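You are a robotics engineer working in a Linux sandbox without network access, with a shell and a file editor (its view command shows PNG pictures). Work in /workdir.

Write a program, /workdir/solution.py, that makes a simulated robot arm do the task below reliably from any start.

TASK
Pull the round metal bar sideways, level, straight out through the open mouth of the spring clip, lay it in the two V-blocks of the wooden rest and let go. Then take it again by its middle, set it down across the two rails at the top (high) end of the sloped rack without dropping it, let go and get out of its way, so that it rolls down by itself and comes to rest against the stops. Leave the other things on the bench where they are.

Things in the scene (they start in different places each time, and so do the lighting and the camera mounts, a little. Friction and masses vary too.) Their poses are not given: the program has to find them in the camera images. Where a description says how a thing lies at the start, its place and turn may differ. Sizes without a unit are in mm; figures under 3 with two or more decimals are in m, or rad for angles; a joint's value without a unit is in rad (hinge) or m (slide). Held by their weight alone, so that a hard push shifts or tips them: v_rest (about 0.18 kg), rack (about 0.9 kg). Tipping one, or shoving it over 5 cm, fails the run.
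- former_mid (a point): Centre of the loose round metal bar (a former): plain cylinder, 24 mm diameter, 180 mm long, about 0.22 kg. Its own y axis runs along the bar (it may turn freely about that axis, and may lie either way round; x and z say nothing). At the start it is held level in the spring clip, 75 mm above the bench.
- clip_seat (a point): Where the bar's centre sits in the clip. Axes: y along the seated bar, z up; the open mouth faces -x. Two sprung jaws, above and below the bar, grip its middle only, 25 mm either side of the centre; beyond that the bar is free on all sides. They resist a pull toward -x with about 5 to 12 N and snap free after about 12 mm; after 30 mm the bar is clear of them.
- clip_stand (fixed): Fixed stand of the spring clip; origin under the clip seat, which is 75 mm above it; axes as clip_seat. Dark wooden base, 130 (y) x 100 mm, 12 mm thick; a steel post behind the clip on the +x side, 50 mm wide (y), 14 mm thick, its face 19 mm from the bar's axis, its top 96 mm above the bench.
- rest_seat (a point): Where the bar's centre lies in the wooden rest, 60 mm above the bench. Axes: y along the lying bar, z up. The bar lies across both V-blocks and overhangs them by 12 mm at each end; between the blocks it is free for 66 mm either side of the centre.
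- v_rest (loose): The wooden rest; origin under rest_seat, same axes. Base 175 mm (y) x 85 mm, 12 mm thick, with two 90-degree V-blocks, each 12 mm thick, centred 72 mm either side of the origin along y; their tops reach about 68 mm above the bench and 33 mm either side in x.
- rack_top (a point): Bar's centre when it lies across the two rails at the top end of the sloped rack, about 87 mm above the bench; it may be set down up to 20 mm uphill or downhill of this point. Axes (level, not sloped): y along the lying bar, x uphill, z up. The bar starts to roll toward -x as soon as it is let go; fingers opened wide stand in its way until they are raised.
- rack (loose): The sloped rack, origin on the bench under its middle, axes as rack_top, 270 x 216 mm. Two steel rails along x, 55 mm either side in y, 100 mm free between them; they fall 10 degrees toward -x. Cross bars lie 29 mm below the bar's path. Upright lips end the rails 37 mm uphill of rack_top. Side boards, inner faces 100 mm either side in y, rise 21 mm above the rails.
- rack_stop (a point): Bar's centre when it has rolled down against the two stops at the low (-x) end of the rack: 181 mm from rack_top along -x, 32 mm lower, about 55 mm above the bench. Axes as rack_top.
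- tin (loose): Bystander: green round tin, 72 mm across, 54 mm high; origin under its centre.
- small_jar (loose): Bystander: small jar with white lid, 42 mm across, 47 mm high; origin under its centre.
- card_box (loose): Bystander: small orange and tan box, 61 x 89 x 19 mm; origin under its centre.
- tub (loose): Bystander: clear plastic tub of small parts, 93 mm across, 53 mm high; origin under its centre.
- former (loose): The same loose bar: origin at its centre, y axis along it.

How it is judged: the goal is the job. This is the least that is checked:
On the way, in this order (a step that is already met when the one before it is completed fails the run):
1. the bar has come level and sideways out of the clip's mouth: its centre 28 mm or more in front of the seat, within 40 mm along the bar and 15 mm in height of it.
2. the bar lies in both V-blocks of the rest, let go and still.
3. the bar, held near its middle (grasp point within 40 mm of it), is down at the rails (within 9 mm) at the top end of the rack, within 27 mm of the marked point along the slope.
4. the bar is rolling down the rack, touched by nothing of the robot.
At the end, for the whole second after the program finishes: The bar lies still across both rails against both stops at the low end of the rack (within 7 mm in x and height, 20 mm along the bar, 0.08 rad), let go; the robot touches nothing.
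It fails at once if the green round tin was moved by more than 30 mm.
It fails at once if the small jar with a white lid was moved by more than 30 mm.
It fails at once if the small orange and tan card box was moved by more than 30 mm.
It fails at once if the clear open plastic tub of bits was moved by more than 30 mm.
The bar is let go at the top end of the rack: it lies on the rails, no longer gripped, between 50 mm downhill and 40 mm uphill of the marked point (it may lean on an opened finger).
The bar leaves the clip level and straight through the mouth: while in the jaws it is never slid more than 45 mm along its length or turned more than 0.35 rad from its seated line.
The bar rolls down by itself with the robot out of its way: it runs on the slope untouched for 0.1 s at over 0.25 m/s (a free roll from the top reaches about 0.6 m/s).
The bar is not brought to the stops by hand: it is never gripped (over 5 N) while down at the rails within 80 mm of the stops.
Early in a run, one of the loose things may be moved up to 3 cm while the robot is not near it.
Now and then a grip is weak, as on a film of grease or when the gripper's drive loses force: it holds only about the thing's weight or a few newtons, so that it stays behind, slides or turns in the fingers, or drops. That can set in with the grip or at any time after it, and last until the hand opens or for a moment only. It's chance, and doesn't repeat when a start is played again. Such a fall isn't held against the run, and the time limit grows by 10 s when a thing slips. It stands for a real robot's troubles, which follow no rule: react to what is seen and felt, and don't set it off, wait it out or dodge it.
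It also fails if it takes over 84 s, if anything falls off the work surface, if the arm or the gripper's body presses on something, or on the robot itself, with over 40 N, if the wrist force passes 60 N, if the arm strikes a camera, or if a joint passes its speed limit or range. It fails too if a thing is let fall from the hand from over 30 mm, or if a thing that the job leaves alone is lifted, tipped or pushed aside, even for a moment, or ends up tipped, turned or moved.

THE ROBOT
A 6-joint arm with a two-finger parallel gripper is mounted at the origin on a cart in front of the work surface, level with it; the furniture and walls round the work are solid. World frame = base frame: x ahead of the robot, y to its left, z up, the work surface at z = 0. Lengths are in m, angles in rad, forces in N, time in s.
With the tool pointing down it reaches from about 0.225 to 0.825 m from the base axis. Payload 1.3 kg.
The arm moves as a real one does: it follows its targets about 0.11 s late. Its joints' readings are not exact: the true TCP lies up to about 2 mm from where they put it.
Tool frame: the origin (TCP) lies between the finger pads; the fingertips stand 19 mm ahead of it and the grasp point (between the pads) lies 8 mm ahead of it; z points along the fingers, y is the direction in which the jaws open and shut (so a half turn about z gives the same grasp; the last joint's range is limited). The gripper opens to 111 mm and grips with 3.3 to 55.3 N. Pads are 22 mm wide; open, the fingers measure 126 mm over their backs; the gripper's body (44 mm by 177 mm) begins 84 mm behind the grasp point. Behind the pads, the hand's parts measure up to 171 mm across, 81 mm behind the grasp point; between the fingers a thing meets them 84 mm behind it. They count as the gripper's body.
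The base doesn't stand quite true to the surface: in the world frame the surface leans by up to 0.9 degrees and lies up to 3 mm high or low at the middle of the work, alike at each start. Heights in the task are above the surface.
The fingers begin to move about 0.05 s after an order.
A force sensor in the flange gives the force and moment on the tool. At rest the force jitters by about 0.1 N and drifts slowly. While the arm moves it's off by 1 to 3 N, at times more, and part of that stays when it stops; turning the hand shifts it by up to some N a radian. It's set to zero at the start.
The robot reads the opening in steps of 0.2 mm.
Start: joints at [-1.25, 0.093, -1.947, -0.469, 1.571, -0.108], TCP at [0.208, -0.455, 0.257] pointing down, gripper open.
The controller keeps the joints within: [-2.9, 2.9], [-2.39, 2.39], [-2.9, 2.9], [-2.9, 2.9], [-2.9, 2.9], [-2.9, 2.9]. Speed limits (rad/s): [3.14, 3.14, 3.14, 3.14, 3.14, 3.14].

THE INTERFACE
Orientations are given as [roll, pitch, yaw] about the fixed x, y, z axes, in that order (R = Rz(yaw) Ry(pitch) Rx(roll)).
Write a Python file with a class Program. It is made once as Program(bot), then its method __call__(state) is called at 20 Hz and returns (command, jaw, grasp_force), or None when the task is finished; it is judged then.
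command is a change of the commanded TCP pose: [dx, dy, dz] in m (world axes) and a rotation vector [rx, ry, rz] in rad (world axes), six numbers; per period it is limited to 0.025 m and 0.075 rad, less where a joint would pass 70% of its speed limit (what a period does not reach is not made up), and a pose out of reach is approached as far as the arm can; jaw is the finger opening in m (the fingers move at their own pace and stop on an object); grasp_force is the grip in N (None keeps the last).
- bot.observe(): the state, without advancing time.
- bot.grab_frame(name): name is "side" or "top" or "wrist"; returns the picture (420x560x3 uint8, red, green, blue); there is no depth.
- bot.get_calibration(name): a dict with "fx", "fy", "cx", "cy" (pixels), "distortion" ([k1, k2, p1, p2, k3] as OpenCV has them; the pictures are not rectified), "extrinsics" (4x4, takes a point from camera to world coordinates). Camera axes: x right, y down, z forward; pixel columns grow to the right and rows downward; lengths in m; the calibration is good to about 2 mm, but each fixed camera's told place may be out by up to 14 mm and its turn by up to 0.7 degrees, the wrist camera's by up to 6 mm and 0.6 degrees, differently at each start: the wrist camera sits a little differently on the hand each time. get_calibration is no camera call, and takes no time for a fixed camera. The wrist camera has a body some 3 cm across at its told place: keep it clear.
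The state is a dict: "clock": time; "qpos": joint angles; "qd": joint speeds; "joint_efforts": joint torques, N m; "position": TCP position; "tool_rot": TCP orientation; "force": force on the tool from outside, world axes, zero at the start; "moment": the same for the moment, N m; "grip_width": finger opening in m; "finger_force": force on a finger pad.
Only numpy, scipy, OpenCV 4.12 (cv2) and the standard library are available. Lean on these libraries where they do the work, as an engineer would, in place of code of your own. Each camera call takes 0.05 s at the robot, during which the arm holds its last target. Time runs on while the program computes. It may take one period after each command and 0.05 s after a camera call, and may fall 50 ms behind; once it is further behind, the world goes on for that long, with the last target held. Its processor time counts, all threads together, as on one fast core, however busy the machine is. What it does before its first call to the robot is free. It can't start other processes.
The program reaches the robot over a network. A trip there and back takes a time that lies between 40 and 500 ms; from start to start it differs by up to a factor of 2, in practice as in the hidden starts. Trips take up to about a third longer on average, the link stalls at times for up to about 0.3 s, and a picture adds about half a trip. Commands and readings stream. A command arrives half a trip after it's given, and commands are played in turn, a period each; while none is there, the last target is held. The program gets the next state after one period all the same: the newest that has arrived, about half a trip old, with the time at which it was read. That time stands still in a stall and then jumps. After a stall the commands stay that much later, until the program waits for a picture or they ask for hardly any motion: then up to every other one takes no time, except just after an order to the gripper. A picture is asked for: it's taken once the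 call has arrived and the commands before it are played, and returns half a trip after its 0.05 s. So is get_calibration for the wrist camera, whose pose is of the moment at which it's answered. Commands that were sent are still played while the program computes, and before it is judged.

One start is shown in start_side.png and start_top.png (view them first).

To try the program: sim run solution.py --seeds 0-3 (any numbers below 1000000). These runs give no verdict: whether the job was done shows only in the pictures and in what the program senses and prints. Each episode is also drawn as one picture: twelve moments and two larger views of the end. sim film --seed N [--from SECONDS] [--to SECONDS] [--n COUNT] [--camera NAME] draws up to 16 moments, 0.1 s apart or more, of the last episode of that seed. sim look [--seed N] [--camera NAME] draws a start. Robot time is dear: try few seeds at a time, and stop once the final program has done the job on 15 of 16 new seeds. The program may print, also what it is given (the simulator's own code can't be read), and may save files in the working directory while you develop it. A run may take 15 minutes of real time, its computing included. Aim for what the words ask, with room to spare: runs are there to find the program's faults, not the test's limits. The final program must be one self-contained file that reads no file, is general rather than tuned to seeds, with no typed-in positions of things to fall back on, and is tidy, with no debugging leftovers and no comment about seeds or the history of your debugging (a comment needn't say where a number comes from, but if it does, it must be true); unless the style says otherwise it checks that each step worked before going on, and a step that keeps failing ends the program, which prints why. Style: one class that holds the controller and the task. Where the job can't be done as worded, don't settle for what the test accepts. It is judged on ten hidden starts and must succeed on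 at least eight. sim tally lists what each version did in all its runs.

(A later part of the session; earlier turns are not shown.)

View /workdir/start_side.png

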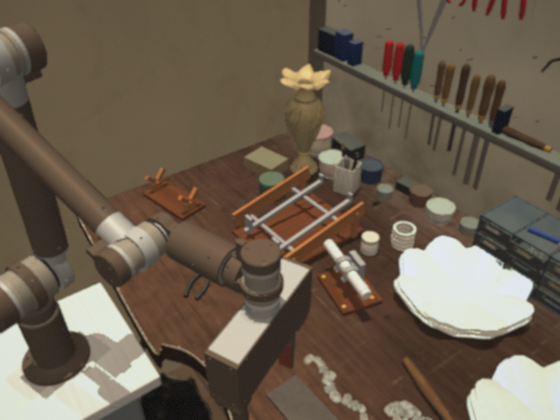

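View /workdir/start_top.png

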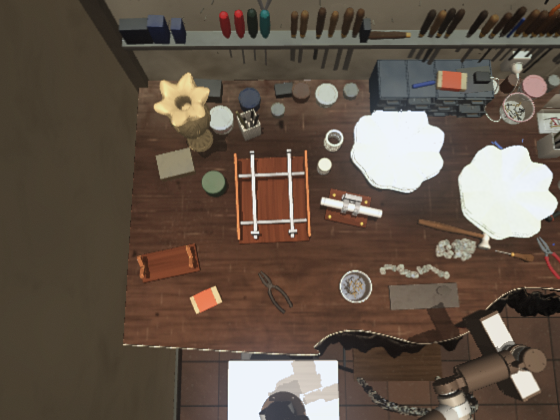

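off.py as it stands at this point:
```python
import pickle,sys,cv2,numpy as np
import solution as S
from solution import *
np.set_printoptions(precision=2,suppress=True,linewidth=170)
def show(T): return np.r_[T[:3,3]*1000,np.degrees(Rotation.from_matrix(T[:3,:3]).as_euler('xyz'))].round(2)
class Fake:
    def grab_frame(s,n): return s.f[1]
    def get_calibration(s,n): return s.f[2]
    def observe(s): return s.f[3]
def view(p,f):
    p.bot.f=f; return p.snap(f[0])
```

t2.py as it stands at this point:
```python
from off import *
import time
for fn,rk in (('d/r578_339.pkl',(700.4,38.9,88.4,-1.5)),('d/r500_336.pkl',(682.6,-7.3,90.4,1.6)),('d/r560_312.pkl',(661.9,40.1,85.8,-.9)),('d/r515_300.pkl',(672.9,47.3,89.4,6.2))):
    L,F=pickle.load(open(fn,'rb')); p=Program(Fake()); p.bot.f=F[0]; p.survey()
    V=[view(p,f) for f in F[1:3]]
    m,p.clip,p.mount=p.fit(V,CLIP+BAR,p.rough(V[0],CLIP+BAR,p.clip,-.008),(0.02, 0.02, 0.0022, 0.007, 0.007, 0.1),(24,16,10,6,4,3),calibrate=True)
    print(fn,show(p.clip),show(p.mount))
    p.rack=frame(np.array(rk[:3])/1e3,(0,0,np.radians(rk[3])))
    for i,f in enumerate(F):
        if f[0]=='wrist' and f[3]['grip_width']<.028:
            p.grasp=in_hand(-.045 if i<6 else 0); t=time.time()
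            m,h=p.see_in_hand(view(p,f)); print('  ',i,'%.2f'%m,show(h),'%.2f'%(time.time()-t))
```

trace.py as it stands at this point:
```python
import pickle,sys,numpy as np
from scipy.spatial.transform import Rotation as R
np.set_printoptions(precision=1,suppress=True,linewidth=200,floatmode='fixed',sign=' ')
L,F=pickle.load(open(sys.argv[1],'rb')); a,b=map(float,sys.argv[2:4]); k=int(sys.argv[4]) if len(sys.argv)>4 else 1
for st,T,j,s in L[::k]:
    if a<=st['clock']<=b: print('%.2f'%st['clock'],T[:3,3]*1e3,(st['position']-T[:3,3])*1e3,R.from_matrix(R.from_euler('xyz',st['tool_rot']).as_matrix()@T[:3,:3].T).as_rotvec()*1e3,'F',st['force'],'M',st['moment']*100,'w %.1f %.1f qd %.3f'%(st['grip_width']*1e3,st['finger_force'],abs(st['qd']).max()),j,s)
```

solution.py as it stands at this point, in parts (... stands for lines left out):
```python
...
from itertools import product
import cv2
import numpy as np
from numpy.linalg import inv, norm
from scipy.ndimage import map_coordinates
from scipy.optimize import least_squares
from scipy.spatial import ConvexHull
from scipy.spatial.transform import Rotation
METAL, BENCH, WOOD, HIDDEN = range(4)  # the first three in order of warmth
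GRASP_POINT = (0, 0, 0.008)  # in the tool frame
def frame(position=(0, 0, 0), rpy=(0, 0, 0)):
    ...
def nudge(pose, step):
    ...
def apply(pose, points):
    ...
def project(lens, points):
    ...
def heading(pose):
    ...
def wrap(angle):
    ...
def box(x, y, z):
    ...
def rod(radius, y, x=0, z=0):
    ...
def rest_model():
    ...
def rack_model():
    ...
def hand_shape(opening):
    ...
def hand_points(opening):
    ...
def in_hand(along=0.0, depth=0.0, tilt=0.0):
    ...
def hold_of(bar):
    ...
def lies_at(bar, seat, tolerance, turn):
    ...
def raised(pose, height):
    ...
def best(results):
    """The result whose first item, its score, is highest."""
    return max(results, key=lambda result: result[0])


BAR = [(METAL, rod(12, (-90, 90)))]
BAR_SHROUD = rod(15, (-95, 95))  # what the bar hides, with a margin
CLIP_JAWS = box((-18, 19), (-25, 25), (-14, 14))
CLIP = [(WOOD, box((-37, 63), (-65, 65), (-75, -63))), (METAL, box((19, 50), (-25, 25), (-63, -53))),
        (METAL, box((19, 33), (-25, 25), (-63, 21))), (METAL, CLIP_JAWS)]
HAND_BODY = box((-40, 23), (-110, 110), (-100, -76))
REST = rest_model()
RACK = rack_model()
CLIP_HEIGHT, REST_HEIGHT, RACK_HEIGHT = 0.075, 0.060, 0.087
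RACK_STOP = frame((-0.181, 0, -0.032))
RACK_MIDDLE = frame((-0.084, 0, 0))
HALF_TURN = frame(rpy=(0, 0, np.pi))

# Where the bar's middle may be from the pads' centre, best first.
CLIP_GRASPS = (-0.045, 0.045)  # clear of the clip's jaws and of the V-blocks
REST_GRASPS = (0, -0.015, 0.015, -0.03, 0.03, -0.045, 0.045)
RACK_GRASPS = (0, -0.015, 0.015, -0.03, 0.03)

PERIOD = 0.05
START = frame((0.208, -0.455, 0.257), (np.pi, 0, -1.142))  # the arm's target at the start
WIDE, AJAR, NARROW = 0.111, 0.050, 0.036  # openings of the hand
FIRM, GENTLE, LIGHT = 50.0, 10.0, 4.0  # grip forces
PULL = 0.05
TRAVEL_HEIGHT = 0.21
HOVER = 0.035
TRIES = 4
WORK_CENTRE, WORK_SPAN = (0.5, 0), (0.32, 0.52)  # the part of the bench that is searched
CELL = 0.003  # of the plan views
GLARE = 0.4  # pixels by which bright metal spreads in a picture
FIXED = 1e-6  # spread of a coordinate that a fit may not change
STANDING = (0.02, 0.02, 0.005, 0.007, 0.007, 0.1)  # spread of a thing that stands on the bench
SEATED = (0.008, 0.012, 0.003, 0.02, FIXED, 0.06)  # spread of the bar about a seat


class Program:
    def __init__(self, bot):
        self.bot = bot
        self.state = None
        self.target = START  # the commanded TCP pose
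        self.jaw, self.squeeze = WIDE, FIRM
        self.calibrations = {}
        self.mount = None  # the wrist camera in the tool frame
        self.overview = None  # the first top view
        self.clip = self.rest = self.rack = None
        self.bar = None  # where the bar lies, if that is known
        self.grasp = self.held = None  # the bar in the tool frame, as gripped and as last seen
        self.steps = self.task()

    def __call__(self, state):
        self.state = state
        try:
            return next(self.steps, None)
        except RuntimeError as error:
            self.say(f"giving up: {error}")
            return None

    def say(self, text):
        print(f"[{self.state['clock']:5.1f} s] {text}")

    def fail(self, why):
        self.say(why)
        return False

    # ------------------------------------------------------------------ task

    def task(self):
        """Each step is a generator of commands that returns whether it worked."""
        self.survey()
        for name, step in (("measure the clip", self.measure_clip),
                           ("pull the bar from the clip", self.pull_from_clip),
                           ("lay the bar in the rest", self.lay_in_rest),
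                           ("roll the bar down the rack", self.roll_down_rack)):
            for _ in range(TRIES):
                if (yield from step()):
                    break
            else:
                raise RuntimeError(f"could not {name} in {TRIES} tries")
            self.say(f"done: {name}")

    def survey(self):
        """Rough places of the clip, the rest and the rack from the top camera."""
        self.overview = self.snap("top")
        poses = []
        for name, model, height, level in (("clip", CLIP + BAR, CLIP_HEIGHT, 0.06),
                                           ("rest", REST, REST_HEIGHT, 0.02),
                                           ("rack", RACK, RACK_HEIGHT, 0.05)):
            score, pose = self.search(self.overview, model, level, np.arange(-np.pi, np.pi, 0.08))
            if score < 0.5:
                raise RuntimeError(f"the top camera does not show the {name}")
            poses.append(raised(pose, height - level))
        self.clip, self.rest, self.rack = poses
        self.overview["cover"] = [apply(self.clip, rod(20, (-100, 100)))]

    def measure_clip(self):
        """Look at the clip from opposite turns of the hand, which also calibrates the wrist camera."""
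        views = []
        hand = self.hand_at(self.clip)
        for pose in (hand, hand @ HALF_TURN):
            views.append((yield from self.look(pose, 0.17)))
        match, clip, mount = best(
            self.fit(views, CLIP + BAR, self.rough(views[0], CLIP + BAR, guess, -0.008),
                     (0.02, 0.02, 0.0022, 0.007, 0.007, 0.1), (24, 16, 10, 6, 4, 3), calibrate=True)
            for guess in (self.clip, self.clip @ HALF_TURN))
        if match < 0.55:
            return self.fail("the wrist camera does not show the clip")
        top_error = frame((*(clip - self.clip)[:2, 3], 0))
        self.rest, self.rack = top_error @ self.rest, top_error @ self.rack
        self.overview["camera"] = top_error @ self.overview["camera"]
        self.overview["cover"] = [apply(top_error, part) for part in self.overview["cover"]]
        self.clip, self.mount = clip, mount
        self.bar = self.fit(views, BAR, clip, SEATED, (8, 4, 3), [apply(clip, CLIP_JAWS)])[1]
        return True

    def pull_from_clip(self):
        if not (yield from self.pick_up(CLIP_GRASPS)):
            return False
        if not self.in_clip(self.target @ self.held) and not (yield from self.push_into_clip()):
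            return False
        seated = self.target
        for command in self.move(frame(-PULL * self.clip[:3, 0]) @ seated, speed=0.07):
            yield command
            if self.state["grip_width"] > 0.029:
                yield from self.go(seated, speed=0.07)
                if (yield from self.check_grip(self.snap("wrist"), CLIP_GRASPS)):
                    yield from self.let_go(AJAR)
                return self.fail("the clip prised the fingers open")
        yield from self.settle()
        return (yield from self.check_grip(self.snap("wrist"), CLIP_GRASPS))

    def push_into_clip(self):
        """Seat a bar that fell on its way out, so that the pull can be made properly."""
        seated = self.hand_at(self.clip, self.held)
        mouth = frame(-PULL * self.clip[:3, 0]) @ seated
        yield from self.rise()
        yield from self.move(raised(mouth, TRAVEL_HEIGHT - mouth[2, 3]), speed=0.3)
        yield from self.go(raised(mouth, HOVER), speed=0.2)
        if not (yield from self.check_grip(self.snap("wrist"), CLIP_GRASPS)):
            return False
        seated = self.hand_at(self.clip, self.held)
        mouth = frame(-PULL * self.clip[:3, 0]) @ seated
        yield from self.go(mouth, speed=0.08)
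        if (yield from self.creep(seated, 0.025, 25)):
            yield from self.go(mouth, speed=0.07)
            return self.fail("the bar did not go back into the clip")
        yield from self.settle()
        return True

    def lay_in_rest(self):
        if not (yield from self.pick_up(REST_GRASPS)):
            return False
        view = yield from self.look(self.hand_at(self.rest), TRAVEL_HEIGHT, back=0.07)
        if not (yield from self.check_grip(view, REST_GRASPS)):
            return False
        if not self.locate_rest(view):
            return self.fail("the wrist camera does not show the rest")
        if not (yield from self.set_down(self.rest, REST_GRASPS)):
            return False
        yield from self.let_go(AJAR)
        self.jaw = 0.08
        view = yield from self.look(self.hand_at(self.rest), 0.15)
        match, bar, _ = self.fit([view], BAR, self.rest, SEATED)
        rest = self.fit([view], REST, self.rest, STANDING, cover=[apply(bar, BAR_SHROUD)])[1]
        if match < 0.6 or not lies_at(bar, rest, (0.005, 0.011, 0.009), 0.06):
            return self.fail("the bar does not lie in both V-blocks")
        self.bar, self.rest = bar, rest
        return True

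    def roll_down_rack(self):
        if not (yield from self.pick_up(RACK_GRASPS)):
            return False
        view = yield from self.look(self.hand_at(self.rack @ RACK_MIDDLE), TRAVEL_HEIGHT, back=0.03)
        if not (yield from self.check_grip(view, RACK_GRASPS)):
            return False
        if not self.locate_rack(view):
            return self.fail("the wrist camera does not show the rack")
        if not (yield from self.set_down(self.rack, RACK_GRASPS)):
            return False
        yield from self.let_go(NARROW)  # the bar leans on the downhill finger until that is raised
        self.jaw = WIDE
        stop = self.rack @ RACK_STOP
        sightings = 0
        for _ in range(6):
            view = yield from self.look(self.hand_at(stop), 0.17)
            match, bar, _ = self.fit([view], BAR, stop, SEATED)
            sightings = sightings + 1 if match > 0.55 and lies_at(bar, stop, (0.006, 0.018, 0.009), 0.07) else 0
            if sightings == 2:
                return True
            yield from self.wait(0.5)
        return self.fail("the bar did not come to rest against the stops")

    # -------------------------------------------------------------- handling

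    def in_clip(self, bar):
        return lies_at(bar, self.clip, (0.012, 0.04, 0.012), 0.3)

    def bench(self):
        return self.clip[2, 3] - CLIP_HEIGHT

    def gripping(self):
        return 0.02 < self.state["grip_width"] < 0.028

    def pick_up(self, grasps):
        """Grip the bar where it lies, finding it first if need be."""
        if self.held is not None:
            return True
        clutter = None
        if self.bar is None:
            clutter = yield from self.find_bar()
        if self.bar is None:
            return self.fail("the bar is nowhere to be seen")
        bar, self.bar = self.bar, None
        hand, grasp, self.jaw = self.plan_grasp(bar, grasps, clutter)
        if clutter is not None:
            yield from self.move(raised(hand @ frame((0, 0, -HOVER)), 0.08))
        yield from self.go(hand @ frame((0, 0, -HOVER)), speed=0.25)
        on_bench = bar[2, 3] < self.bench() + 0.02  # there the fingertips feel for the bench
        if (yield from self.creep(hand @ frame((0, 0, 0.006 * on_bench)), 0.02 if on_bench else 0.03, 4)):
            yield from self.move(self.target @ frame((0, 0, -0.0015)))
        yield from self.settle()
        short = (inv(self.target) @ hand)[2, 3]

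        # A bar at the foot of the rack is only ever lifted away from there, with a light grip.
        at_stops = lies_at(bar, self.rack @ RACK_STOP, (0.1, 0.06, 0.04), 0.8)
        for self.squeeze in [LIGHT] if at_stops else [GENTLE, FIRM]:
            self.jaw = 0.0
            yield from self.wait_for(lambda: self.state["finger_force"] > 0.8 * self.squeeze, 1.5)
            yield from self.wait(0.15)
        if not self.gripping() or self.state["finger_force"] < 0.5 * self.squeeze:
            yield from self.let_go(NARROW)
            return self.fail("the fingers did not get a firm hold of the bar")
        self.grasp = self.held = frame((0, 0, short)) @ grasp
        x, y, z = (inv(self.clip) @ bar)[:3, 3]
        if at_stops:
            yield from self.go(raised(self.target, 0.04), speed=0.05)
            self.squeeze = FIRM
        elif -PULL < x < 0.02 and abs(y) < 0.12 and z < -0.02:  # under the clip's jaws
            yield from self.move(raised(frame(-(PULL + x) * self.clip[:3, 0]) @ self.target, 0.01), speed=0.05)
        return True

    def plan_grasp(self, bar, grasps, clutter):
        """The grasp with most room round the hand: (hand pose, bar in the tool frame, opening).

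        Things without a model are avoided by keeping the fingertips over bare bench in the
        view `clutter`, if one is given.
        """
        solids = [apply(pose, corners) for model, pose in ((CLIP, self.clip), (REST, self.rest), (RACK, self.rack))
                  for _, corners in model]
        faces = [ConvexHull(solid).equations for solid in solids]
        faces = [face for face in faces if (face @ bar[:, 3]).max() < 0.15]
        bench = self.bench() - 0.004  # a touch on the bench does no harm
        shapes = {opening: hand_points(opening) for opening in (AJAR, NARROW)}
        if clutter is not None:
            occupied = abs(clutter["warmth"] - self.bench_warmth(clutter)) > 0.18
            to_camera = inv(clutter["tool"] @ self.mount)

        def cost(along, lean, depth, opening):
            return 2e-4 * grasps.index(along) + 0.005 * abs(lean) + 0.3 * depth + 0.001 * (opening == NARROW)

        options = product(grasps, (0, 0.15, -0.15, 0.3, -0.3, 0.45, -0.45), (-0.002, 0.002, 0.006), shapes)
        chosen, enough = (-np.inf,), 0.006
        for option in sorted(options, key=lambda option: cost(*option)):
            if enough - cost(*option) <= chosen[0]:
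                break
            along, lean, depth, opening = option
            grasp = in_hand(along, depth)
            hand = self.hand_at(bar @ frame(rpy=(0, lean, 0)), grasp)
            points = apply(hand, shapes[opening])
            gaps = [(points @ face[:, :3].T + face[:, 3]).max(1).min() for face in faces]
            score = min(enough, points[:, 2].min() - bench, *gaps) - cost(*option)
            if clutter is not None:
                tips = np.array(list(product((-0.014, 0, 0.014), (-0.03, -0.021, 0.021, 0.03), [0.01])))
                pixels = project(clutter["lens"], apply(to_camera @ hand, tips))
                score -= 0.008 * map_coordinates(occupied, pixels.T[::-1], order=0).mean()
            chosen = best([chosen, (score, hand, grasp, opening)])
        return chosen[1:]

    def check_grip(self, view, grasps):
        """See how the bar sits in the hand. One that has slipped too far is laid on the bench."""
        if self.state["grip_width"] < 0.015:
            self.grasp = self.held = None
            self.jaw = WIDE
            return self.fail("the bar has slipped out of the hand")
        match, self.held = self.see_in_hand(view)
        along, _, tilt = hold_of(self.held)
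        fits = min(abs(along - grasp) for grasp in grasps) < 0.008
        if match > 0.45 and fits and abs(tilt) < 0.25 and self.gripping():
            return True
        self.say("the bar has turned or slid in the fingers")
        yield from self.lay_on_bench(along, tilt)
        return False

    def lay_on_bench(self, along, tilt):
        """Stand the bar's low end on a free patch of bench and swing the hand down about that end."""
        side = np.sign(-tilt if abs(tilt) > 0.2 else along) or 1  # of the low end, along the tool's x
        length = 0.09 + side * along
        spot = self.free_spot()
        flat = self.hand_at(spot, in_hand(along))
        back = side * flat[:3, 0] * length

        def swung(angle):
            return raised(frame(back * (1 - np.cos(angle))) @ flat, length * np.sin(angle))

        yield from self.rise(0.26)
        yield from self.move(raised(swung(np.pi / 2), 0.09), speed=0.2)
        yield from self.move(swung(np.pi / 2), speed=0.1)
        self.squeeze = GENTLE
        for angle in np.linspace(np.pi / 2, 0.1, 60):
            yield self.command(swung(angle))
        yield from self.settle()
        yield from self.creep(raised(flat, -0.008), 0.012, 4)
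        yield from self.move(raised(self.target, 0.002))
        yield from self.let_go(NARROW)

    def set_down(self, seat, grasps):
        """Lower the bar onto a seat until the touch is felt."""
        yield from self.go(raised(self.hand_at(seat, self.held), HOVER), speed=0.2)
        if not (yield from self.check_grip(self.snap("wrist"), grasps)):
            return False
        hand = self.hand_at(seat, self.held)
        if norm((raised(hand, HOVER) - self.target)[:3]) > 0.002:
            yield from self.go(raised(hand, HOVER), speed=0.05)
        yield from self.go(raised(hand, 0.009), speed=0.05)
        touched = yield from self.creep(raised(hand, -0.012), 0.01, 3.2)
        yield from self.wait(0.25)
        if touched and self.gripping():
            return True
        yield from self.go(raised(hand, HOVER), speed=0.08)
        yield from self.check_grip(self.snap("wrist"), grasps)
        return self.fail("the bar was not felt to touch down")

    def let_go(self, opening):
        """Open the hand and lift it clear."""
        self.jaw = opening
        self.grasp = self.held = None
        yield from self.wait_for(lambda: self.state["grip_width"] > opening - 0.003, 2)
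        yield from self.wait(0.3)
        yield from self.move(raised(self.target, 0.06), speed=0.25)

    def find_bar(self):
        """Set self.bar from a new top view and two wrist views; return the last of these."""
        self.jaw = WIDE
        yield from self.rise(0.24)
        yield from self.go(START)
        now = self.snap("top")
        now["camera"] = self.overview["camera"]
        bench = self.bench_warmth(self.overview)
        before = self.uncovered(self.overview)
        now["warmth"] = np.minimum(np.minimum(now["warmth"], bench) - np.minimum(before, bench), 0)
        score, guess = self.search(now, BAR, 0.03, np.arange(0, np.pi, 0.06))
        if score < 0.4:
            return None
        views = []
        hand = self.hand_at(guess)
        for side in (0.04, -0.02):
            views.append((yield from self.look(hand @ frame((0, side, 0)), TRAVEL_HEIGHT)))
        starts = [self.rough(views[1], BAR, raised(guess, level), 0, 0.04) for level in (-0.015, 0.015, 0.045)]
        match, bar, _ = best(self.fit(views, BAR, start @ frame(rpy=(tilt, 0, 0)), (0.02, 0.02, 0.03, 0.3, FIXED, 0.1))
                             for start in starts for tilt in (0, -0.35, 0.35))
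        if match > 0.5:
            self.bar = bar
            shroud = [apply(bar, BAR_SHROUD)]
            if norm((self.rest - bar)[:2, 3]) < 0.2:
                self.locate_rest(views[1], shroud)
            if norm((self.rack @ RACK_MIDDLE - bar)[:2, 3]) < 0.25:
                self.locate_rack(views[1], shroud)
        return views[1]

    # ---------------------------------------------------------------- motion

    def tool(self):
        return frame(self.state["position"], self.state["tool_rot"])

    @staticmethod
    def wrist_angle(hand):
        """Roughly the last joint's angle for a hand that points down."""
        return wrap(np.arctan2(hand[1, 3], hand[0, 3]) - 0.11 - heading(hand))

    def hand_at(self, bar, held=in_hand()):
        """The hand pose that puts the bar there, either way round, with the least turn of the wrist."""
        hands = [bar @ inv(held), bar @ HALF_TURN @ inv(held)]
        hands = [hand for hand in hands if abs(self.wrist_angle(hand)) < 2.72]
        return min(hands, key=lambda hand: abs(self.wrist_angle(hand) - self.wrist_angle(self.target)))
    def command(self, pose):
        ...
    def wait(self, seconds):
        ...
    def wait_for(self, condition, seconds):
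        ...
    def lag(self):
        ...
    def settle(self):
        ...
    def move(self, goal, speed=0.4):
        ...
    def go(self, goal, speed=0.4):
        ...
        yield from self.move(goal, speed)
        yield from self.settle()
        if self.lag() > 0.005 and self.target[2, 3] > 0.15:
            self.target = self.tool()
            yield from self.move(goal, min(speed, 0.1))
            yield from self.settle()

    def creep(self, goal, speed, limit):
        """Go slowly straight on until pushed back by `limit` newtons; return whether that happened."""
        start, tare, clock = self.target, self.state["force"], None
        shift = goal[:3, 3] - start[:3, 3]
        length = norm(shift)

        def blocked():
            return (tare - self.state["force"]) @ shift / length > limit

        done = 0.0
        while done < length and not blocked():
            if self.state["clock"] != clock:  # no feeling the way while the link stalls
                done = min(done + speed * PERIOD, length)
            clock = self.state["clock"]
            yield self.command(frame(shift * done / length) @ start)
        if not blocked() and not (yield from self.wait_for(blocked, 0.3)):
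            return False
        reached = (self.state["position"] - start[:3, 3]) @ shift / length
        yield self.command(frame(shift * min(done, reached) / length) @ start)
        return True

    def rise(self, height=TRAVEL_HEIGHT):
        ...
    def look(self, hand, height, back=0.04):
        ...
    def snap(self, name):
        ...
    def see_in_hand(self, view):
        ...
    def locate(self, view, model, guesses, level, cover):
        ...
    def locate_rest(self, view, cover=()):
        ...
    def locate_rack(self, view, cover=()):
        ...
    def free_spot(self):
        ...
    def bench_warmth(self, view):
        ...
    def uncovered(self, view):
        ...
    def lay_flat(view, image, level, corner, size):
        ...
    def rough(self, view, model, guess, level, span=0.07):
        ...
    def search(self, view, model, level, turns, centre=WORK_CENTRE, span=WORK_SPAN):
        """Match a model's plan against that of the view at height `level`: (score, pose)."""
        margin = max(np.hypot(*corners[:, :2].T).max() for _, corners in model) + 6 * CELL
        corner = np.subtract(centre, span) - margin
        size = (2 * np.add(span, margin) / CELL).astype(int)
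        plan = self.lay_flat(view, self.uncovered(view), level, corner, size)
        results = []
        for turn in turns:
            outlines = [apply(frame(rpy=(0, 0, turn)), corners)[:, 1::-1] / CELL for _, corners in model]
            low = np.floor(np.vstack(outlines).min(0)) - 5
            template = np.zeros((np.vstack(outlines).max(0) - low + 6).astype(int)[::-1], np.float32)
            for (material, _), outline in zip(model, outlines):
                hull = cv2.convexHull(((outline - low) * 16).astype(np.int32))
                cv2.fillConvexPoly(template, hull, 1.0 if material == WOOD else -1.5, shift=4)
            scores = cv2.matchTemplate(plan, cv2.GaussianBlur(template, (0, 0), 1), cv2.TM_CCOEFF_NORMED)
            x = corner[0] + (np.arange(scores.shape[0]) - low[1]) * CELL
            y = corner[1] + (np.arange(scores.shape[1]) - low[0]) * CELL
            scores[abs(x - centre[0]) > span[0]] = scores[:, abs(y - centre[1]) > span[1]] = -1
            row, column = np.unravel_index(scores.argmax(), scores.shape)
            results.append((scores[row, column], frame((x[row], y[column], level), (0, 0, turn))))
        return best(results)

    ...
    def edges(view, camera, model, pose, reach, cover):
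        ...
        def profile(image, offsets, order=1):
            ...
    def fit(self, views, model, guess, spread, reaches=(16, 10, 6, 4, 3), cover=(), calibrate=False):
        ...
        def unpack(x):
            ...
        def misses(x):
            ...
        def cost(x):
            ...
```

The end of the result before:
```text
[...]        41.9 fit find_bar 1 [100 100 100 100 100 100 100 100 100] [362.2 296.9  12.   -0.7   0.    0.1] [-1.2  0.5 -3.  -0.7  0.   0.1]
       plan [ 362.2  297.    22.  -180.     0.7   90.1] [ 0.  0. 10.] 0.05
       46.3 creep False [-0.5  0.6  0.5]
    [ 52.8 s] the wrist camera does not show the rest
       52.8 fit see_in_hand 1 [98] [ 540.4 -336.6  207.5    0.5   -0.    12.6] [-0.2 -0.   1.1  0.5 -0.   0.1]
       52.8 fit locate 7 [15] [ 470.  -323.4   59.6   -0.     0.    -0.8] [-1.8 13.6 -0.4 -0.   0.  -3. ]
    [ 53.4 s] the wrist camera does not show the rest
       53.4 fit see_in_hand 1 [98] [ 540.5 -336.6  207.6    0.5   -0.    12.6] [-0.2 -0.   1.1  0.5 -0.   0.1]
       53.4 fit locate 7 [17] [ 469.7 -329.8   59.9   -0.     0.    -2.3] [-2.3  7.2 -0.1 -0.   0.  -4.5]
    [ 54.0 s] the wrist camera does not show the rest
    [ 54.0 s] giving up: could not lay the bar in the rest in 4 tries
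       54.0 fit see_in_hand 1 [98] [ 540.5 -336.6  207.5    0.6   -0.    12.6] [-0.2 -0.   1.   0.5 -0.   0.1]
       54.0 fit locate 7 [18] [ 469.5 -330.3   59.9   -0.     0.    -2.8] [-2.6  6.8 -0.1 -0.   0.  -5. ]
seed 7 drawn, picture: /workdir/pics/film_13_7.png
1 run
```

```bash
cd /workdir; cat > t2.py <<'E'
from off import *
I=[];W=[]
for fn,ids in (('d/r539_269.pkl',(0,9)),('d/r452_275.pkl',(0,4,8)),('d/r569_282.pkl',(5,7,8))):
    _,F=pickle.load(open(fn,'rb')); p=Program(Fake())
    for i in ids:
        f=F[i]; v=view(p,f)
        I.append(f[1][...,::-1]); W.append(cv2.cvtColor(np.clip(v['warmth']*200,0,255).astype(np.uint8),cv2.COLOR_GRAY2BGR))
cv2.imwrite('m.png',np.vstack([np.hstack(I[:4]),np.hstack(W[:4]),np.hstack(I[4:]),np.hstack(W[4:])]))
E
python3 t2.py; python3 trace.py d/r569_282.pkl 27.5 32 3
```

View /workdir/m.png

```text
27.52 [ 469.3    8.6   54.7] [ 0.5 -1.3  6.9] [-0.0 -0.0  0.0] F [ 0.2  0.3  0.7] M [-12.1  -1.9  -1.0] w 50.1 0.0 qd 0.108 0.05 50.0
27.67 [ 469.3    8.7   54.3] [ 0.1 -0.3  3.0] [-0.0 -0.1  0.1] F [ 0.6 -0.0  1.1] M [-11.7  -1.6  -0.9] w 50.1 0.0 qd 0.105 0.05 50.0
27.82 [ 469.3    8.7   54.3] [-0.2  0.3  0.5] [ 0.1  0.5  0.1] F [-0.1  0.2  1.0] M [-10.7  -1.9  -1.1] w 50.1 0.0 qd 0.023 0.05 50.0
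27.97 [ 469.3    8.7   54.3] [-0.0  0.3  0.5] [-0.0 -0.2  0.1] F [-0.1  0.2  1.0] M [-10.4  -1.5  -1.5] w 50.1 0.0 qd 0.002 0.05 50.0
28.12 [ 469.3    8.7   54.3] [-0.0  0.3  0.6] [-0.1 -0.2  0.0] F [ 0.0  0.2  1.0] M [-11.7  -1.4   0.2] w 50.1 0.0 qd 0.002 0.05 50.0
28.27 [ 469.3    8.7   54.3] [-0.0  0.3  0.6] [-0.0 -0.3  0.1] F [ 0.1  0.1  1.0] M [-11.2  -1.5   0.1] w 50.1 0.0 qd 0.001 0.0 4.0
28.42 [ 469.3    8.7   54.3] [-0.0  0.3  0.6] [-0.1 -0.3  0.0] F [-0.0  0.2  1.0] M [-11.0  -2.1  -0.3] w 43.6 0.0 qd 0.001 0.0 4.0
28.57 [ 469.3    8.7   54.3] [ 0.3  0.5  0.7] [ 1.1 -0.2 -3.1] F [ 0.5  0.8  0.6] M [-3.6 -8.8 -3.7] w 23.8 4.0 qd 0.020 0.0 4.0
28.72 [ 469.3    8.7   54.4] [ 0.2  0.7  0.6] [ 0.9 -1.0 -0.3] F [ 0.9  0.1  0.4] M [-11.3 -17.6  -5.4] w 23.8 4.0 qd 0.001 0.0 4.0
28.87 [ 469.3    8.7   56.5] [ 0.2  0.7 -1.6] [ 1.0 -1.0 -0.3] F [ 1.0  0.2  0.6] M [-10.1 -17.8  -2.8] w 23.8 4.0 qd 0.007 0.0 4.0
29.02 [ 469.3    8.7   61.0] [ 0.2  0.7 -6.0] [ 1.1 -0.7 -0.2] F [ 1.5  0.2  0.6] M [-11.9 -30.2  -4.4] w 23.8 4.0 qd 0.034 0.0 4.0
29.17 [ 469.3    8.7   67.2] [ -1.8   1.0 -11.8] [ 3.2  7.1  1.7] F [ 4.9  0.3 -3.9] M [-26.7 -92.7 -22.9] w 23.8 4.0 qd 0.113 0.0 4.0
29.32 [ 469.3    8.7   74.3] [ -2.9   2.8 -13.4] [ 4.0 10.0 -1.5] F [ 4.7  1.5 -4.4] M [-18.5 -97.0 -27.1] w 23.8 4.0 qd 0.156 0.0 4.0
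29.47 [ 469.3    8.7   81.3] [ -3.7   4.8 -13.0] [  1.1   7.4  19.5] F [ 1.0  0.2 -2.1] M [-18.1 -17.6  -2.7] w 23.8 4.0 qd 0.330 0.0 4.0
29.62 [ 469.3    8.7   87.5] [ -2.6   4.1 -10.7] [  1.7   3.9  15.6] F [ 1.0  1.0 -3.0] M [ -5.9 -25.0  -1.6] w 23.8 4.0 qd 0.153 0.0 4.0
29.77 [ 469.3    8.7   92.0] [-0.8  2.7 -7.1] [ 2.3 -0.2  8.8] F [ 0.6  1.2 -2.0] M [  1.0 -25.1   0.7] w 24.0 4.0 qd 0.133 0.0 4.0
29.92 [ 469.3    8.7   94.1] [ 0.1  1.2 -3.2] [ 1.4 -2.1  4.0] F [ 0.8  1.7 -1.3] M [  0.1 -30.1   1.0] w 24.2 4.0 qd 0.102 0.0 4.0
30.07 [ 469.3    8.7   94.3] [ 0.2  0.2 -0.1] [-0.1 -1.8  1.6] F [ 1.1  1.3 -1.7] M [ -2.5 -35.0   0.9] w 24.2 4.1 qd 0.048 0.0 4.0
30.22 [ 469.3    8.7   94.3] [ 0.1  0.0  0.7] [-0.0 -1.0  0.6] F [ 1.2  1.1 -1.2] M [ -3.8 -35.9   2.0] w 24.4 4.1 qd 0.009 0.0 4.0
30.37 [ 469.3    8.7   98.5] [ 0.0  0.1 -3.6] [ 0.1 -0.7  0.2] F [ 1.5  0.9 -1.4] M [ -1.4 -36.9   2.2] w 24.4 4.1 qd 0.003 0.0 50.0
30.52 [ 469.3    8.7  118.5] [ -1.0   2.4 -23.5] [13.3  3.0 -2.5] F [ 1.5  1.6 -3.8] M [ 32.5 -37.9   3.3] w 23.2 49.7 qd 0.108 0.0 50.0
30.67 [ 469.3    8.7  146.7] [ -3.0   2.9 -40.7] [12.6  9.6 -1.5] F [ 1.1  2.9 -6.6] M [ 43.8 -25.8   3.5] w 23.2 49.7 qd 0.457 0.0 50.0
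30.82 [ 469.3    8.7  170.6] [ -1.1  -4.3 -38.0] [-14.2   4.4  -5.2] F [ 0.3 -0.2 -2.0] M [-29.2  -7.5  -0.7] w 23.2 49.7 qd 0.638 0.0 50.0
30.97 [ 469.3    8.7  180.0] [ -0.1  -6.5 -20.5] [-12.8  -1.3 -11.3] F [-0.1 -0.0  0.2] M [-9.2 -3.3 -1.2] w 23.2 49.7 qd 0.282 0.0 50.0
31.12 [ 469.6   12.5  180.3] [ -3.1  -8.0 -13.4] [-6.0 10.2 -3.9] F [-0.5 -0.3 -3.6] M [-22.8   3.2   0.2] w 23.2 49.7 qd 0.313 0.0 50.0
31.27 [ 470.5   23.7  181.3] [ -1.2 -18.8  -1.6] [  4.9   2.3  10.2] F [ 0.6  0.1 -0.7] M [-19.0 -10.7  -1.8] w 23.2 49.7 qd 0.092 0.0 50.0
31.42 [ 472.1   41.8  182.9] [ -3.2 -34.3  -2.7] [ 16.7  10.3  27.9] F [ 0.1 -1.3 -1.7] M [-37.5  -8.5   0.8] w 23.2 49.7 qd 0.159 0.0 50.0
31.57 [ 474.1   66.1  185.0] [ -2.6 -45.8  -2.2] [ 30.6   8.5  48.8] F [-0.3 -1.4 -2.0] M [-24.4  -6.5  -1.1] w 23.2 49.7 qd 0.331 0.0 50.0
31.72 [ 476.6   95.4  187.5] [ -1.9 -57.2  -1.6] [ 39.8   5.7  65.6] F [ 0.3 -0.4 -1.8] M [-22.6  -5.1  -0.6] w 23.2 49.7 qd 0.494 0.0 50.0
31.87 [ 479.4  128.6  190.4] [ -2.8 -66.6  -1.9] [ 47.6   5.4  78.0] F [ 0.8 -1.2 -1.2] M [-21.1  -2.8   0.3] w 23.2 49.7 qd 0.639 0.0 50.0
```

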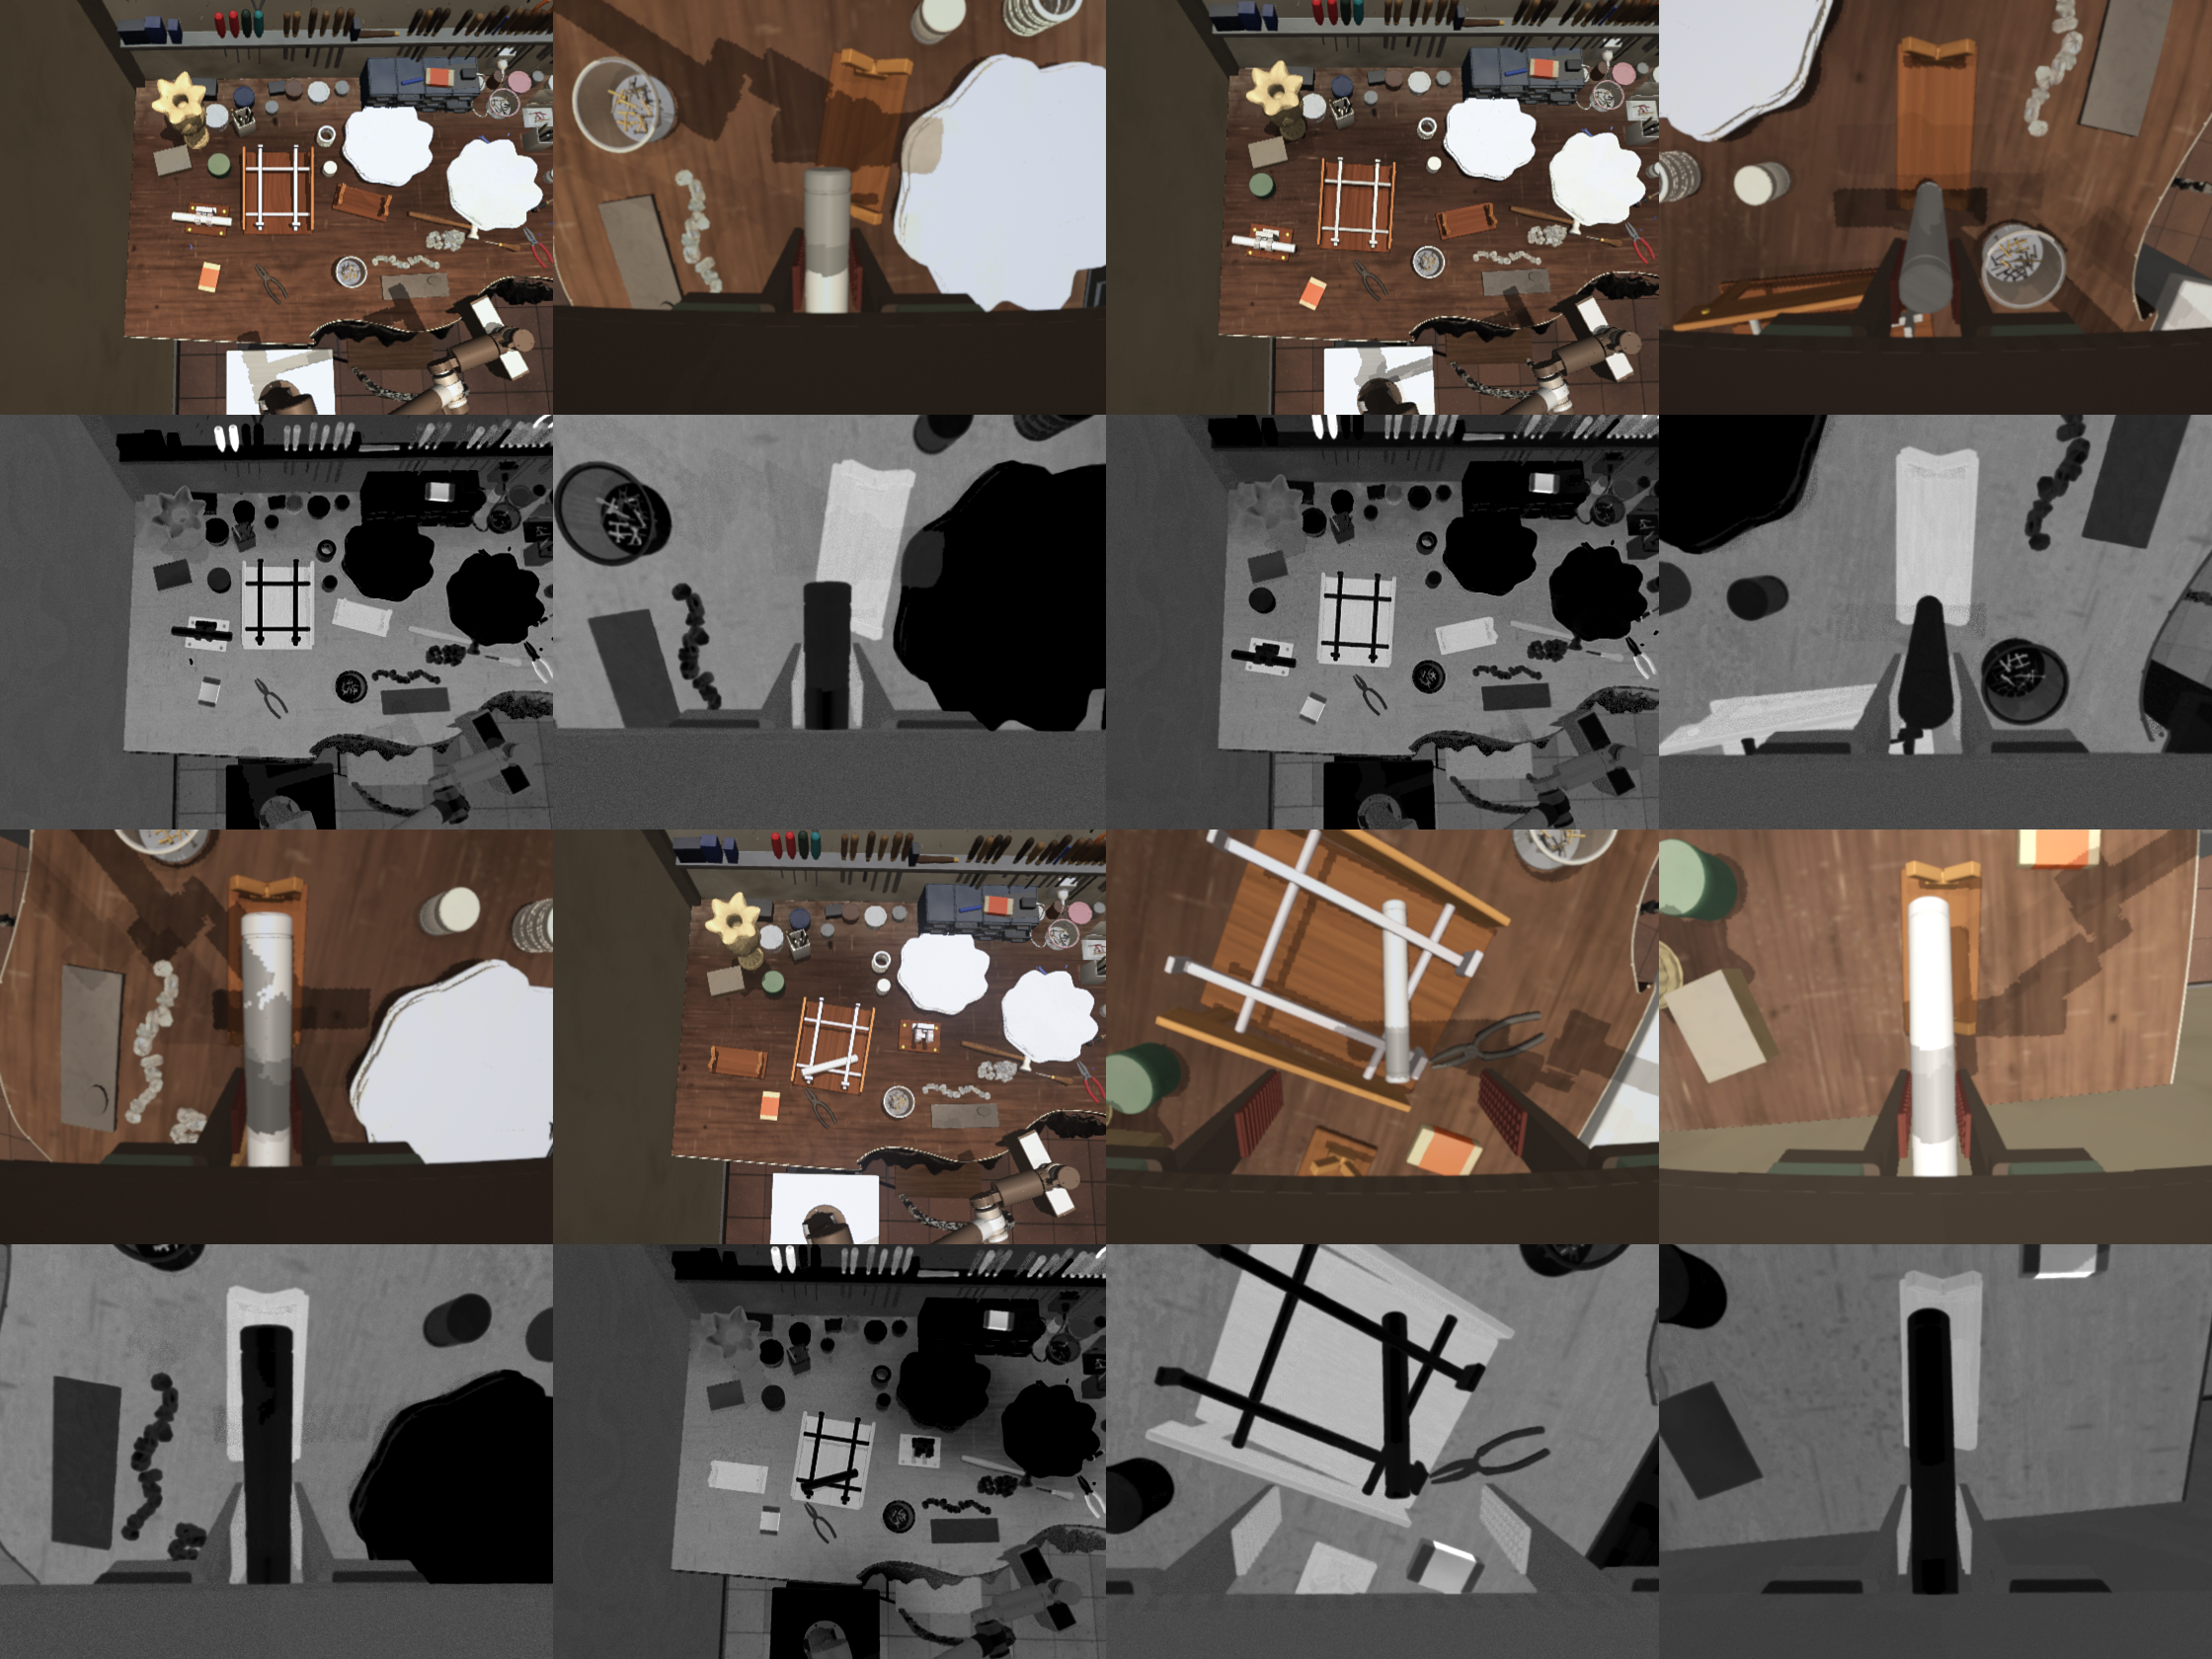

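```bash
cd /workdir; python3 - <<'E'
s=open('solution.py').read()
def rep(a,b,n=1):
    global s
    assert s.count(a)==n,(a,s.count(a)); s=s.replace(a,b)
def cut(a,b,new):
    global s
    i=s.index(a); j=s.index(b,i); s=s[:i]+new+s[j:]
rep("TRAVEL_HEIGHT = 0.21","TRAVEL_HEIGHT = 0.22  # a bar that has swung down still clears the loose things")
rep("""        plan = self.lay_flat(view, self.uncovered(view), level, corner, size)
""","""        plan = self.lay_flat(view, self.uncovered(view), level, corner, size)
        if all(material == WOOD for material, _ in model):  # pale neighbours would only mislead
            plan = np.maximum(plan, self.bench_warmth(view) - 0.05)
""")
cut("        view = yield from self.look(self.hand_at(self.rest), TRAVEL_HEIGHT","        if not (yield from self.set_down(self.rest",'''        for shift in (-0.085, 0, 0.05):  # from beside the rest the held bar hides least of it
            view = yield from self.look(frame((shift, 0, 0)) @ self.hand_at(self.rest), TRAVEL_HEIGHT)
            if not (yield from self.check_grip(view, REST_GRASPS)):
                return False
            if self.locate_rest(view):
                break
        else:
            return self.fail("the wrist camera does not show the rest")
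''')
rep("""        return (yield from self.check_grip(self.snap("wrist"), CLIP_GRASPS))""","""        return (yield from self.check_grip(self.snap("wrist"), CLIP_GRASPS, LEVEL))""")
rep("""        if not (yield from self.check_grip(self.snap("wrist"), CLIP_GRASPS)):""","""        if not (yield from self.check_grip(self.snap("wrist"), CLIP_GRASPS, LEVEL)):""")
rep("def check_grip(self, view, grasps):","def check_grip(self, view, grasps, tilt_limit=TILTED):")
rep("abs(tilt) < 0.25","abs(tilt) < tilt_limit")
rep("PULL = 0.05\n","LEVEL, TILTED = 0.25, 0.6  # tilt of the bar in the fingers: still level, and still made up for by the wrist\nPULL = 0.05\n")
rep("""        self.bar = None  # where the bar lies, if that is known
""","""        self.bar = None  # where the bar lies, if that is known
        self.last_felt = None  # where it last was in the hand
""")
rep("""        self.state = state
        try:""","""        self.state = state
        if self.held is not None and self.gripping():
            self.last_felt = self.tool() @ self.held
        try:""")
rep("""        yield from self.move(raised(self.target, 0.002))
        yield from self.let_go(NARROW)""","""        yield from self.move(raised(self.target, 0.002))
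        yield from self.let_go(NARROW)
        self.last_felt = spot""")
rep("""        bar, self.bar = self.bar, None
""","""        bar = self.last_felt = self.bar
        self.bar = None
""")
rep("(0.1, 0.06, 0.04), 0.8)","(0.1, 0.08, 0.035), np.pi)")
cut("        x, y, z = (inv(self.clip) @ bar)","    def plan_grasp",'''        if clutter is not None and not self.in_clip(bar):
            yield from self.move(frame(self.plan_way_out(bar)) @ self.target, speed=0.05)
        if at_stops:
            yield from self.go(raised(self.target, 0.025), speed=0.05)
            self.squeeze = FIRM
        return True

    def room(self, bar):
        """A function that tells how far points are from the clip, rest and rack round the bar."""
        solids = [ConvexHull(apply(pose, corners)).equations
                  for model, pose in ((CLIP, self.clip), (REST, self.rest), (RACK, self.rack)) for _, corners in model]
        solids = [faces for faces in solids if (faces @ bar[:, 3]).max() < 0.15]
        return lambda points: min([1.0] + [(points @ faces[:, :3].T + faces[:, 3]).max(1).min() for faces in solids])

    def plan_way_out(self, bar):
        """The shortest shift after which a fallen bar can be lifted without hooking anything."""
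        room = self.room(bar)
        axis = apply(bar, np.outer(np.linspace(-0.08, 0.08, 33), (0, 1, 0)))
        hand = apply(self.target, hand_points(0.024))
        lift = np.linspace(0, 0.12, 25)[:, None, None] * (0, 0, 1)

        def score(shift):
            way = np.linspace(0.2, 1, 5)[:, None, None] * shift
            gap = min(room(np.vstack([*(axis + way), *(axis + shift + lift)])) - 0.012, room(np.vstack(hand + way)))
            return min(gap, -0.002) - 0.05 * norm(shift)

        shifts = [np.zeros(3)] + [bar[:3, direction] * length for direction in (0, 1)
                                  for length in (-0.07, -0.05, -0.03, 0.03, 0.05, 0.07)]
        return max((shift + (0, 0, 0.005) for shift in shifts if shift[2] > -0.003), key=score)

''')
cut("        solids = [apply(pose, corners) for model, pose","        bench = self.bench() - 0.004","        room = self.room(bar)\n")
rep("""            gaps = [(points @ face[:, :3].T + face[:, 3]).max(1).min() for face in faces]
""","")
rep("*gaps)","room(points))")
cut("    def find_bar(self):","    # ---------------------------------------------------------------- motion",'''    def find_bar(self):
        """Set self.bar, looking first where it was lost if that was low down; return the last wrist view."""
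        self.jaw = WIDE
        if self.last_felt[2, 3] < 0.13:
            view = yield from self.sight_bar(self.last_felt, 0.08, 0.72)
            if self.bar is not None:
                return view
        yield from self.rise(0.24)
        yield from self.go(START)
        now = self.snap("top")
        now["camera"] = self.overview["camera"]
        bench = self.bench_warmth(self.overview)
        before = self.uncovered(self.overview)
        now["warmth"] = np.minimum(np.minimum(now["warmth"], bench) - np.minimum(before, bench), 0)  # new metal
        score, guess = self.search(now, BAR, 0.03, np.arange(0, np.pi, 0.06))
        if score > 0.4:
            return (yield from self.sight_bar(guess, 0.04, 0.5))

    def sight_bar(self, guess, span, needed):
        """Set self.bar if two wrist views show it within `span` of a guess; return the last view."""
        views = []
        guess = frame((*guess[:2, 3], 0), (0, 0, heading(guess)))
        hand = self.hand_at(guess)
        yield from self.rise(0.15)
        for side in (0.04, -0.02):
            views.append((yield from self.look(hand @ frame((0, side, 0)), 0.21)))
        starts = [self.rough(views[1], BAR, raised(guess, height), 0, span) for height in (0.015, 0.045, 0.075)]
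        match, bar, _ = best(self.fit(views, BAR, start @ frame(rpy=(tilt, 0, 0)), (0.02, 0.02, 0.03, 0.3, FIXED, 0.1))
                             for start in starts for tilt in (0, -0.35, 0.35))
        if match > needed:
            self.bar = bar
            shroud = [apply(bar, BAR_SHROUD)]
            if norm((self.rest - bar)[:2, 3]) < 0.2:
                self.locate_rest(views[1], shroud)
            if norm((self.rack @ RACK_MIDDLE - bar)[:2, 3]) < 0.25:
                self.locate_rack(views[1], shroud)
        return views[1]

''')
open('solution.py','w').write(s)
t=open('tail.py').read()
t=t.replace("    def creep(","    def plan_way_out(s,bar):\n        r=super().plan_way_out(bar); print('   way out',r*1000); return r\n    def creep(")
open('tail.py','w').write(t)
E
cat > t2.py <<'E'
from off import *
import time
for fn,ids in (('d/r539_269.pkl',(9,)),('d/r452_275.pkl',(4,8)),('d/r569_282.pkl',(8,))):
    L,F=pickle.load(open(fn,'rb')); p=Program(Fake()); p.bot.f=F[0]; p.survey()
    V=[view(p,f) for f in F[1:3]]; c0=p.clip
    m,p.clip,p.mount=p.fit(V,CLIP+BAR,p.rough(V[0],CLIP+BAR,p.clip,-.008),(0.02, 0.02, 0.0022, 0.007, 0.007, 0.1),(24,16,10,6,4,3),calibrate=True)
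    r0=frame((*(p.clip-c0)[:2,3],0))@p.rest
    for i in ids:
        p.rest=r0; p.grasp=in_hand(-.045 if i!=8 else 0); v=view(p,F[i]); p.held=p.see_in_hand(v)[1]
        print(fn,i,hold_of(p.held)*1000,p.locate_rest(v),show(r0),show(p.rest))
p.rack=frame((.6193,-.0234,.0893),(0,0,np.radians(-8))); bar=frame((.4733,-.0036,.0446),np.radians((14.9,0,18.3)))
p.target=frame((.47,0,.2),(np.pi,0,-1.3)); t=time.time(); h,g,o=p.plan_grasp(bar,REST_GRASPS,None); p.target=h; print(show(h),hold_of(g)*1e3,o,p.plan_way_out(bar)*1e3,time.time()-t)
for x,z in ((-.049,-.063),(-.02,-.051)):
  bar=p.clip@frame((x,0,z)); t=time.time(); h,g,o=p.plan_grasp(bar,CLIP_GRASPS,None); p.target=h; print(show(inv(p.clip)@h),hold_of(g)*1e3,o,p.room(bar)(apply(h,hand_points(o)))*1e3,p.plan_way_out(bar)*1e3,time.time()-t)
E
python3 t2.py
```

```text
d/r539_269.pkl 9 [-45.   0.  -0.] False [ 587.68 -264.36   60.      0.      0.    163.77] [ 587.68 -264.36   60.      0.      0.    163.77]
d/r452_275.pkl 4 [ -53.48    0.   1623.86] True [ 525.55 -268.63   60.      0.      0.     12.51] [ 520.7  -274.34   61.16   -0.01   -0.04   10.81]
d/r452_275.pkl 8 [ 0.  0. -0.] True [ 525.55 -268.63   60.      0.      0.     12.51] [ 520.33 -272.57   60.98   -0.05   -0.03   10.56]
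d/r569_282.pkl 8 [  16.41   -0.   -335.04] True [491.65 286.08  60.     0.     0.    -5.82] [481.27 278.78  57.16  -0.02  -0.03  -5.88]
[469.23   8.7   54.26 180.    14.9  -71.7 ] [15. -2. -0.] 0.05 [-15.17  45.88  17.86] 0.04582333564758301
[ -53.14  -45.    -49.63 -162.81    0.    -90.  ] [-45.   6.  -0.] 0.05 2.6113227209054632 [0. 0. 5.] 0.03760957717895508
[ -21.49  -45.    -41.11 -171.41    0.    -90.  ] [-45.   2.  -0.] 0.05 6.374333756138717 [-29.91   2.29   5.19] 0.024297475814819336
```

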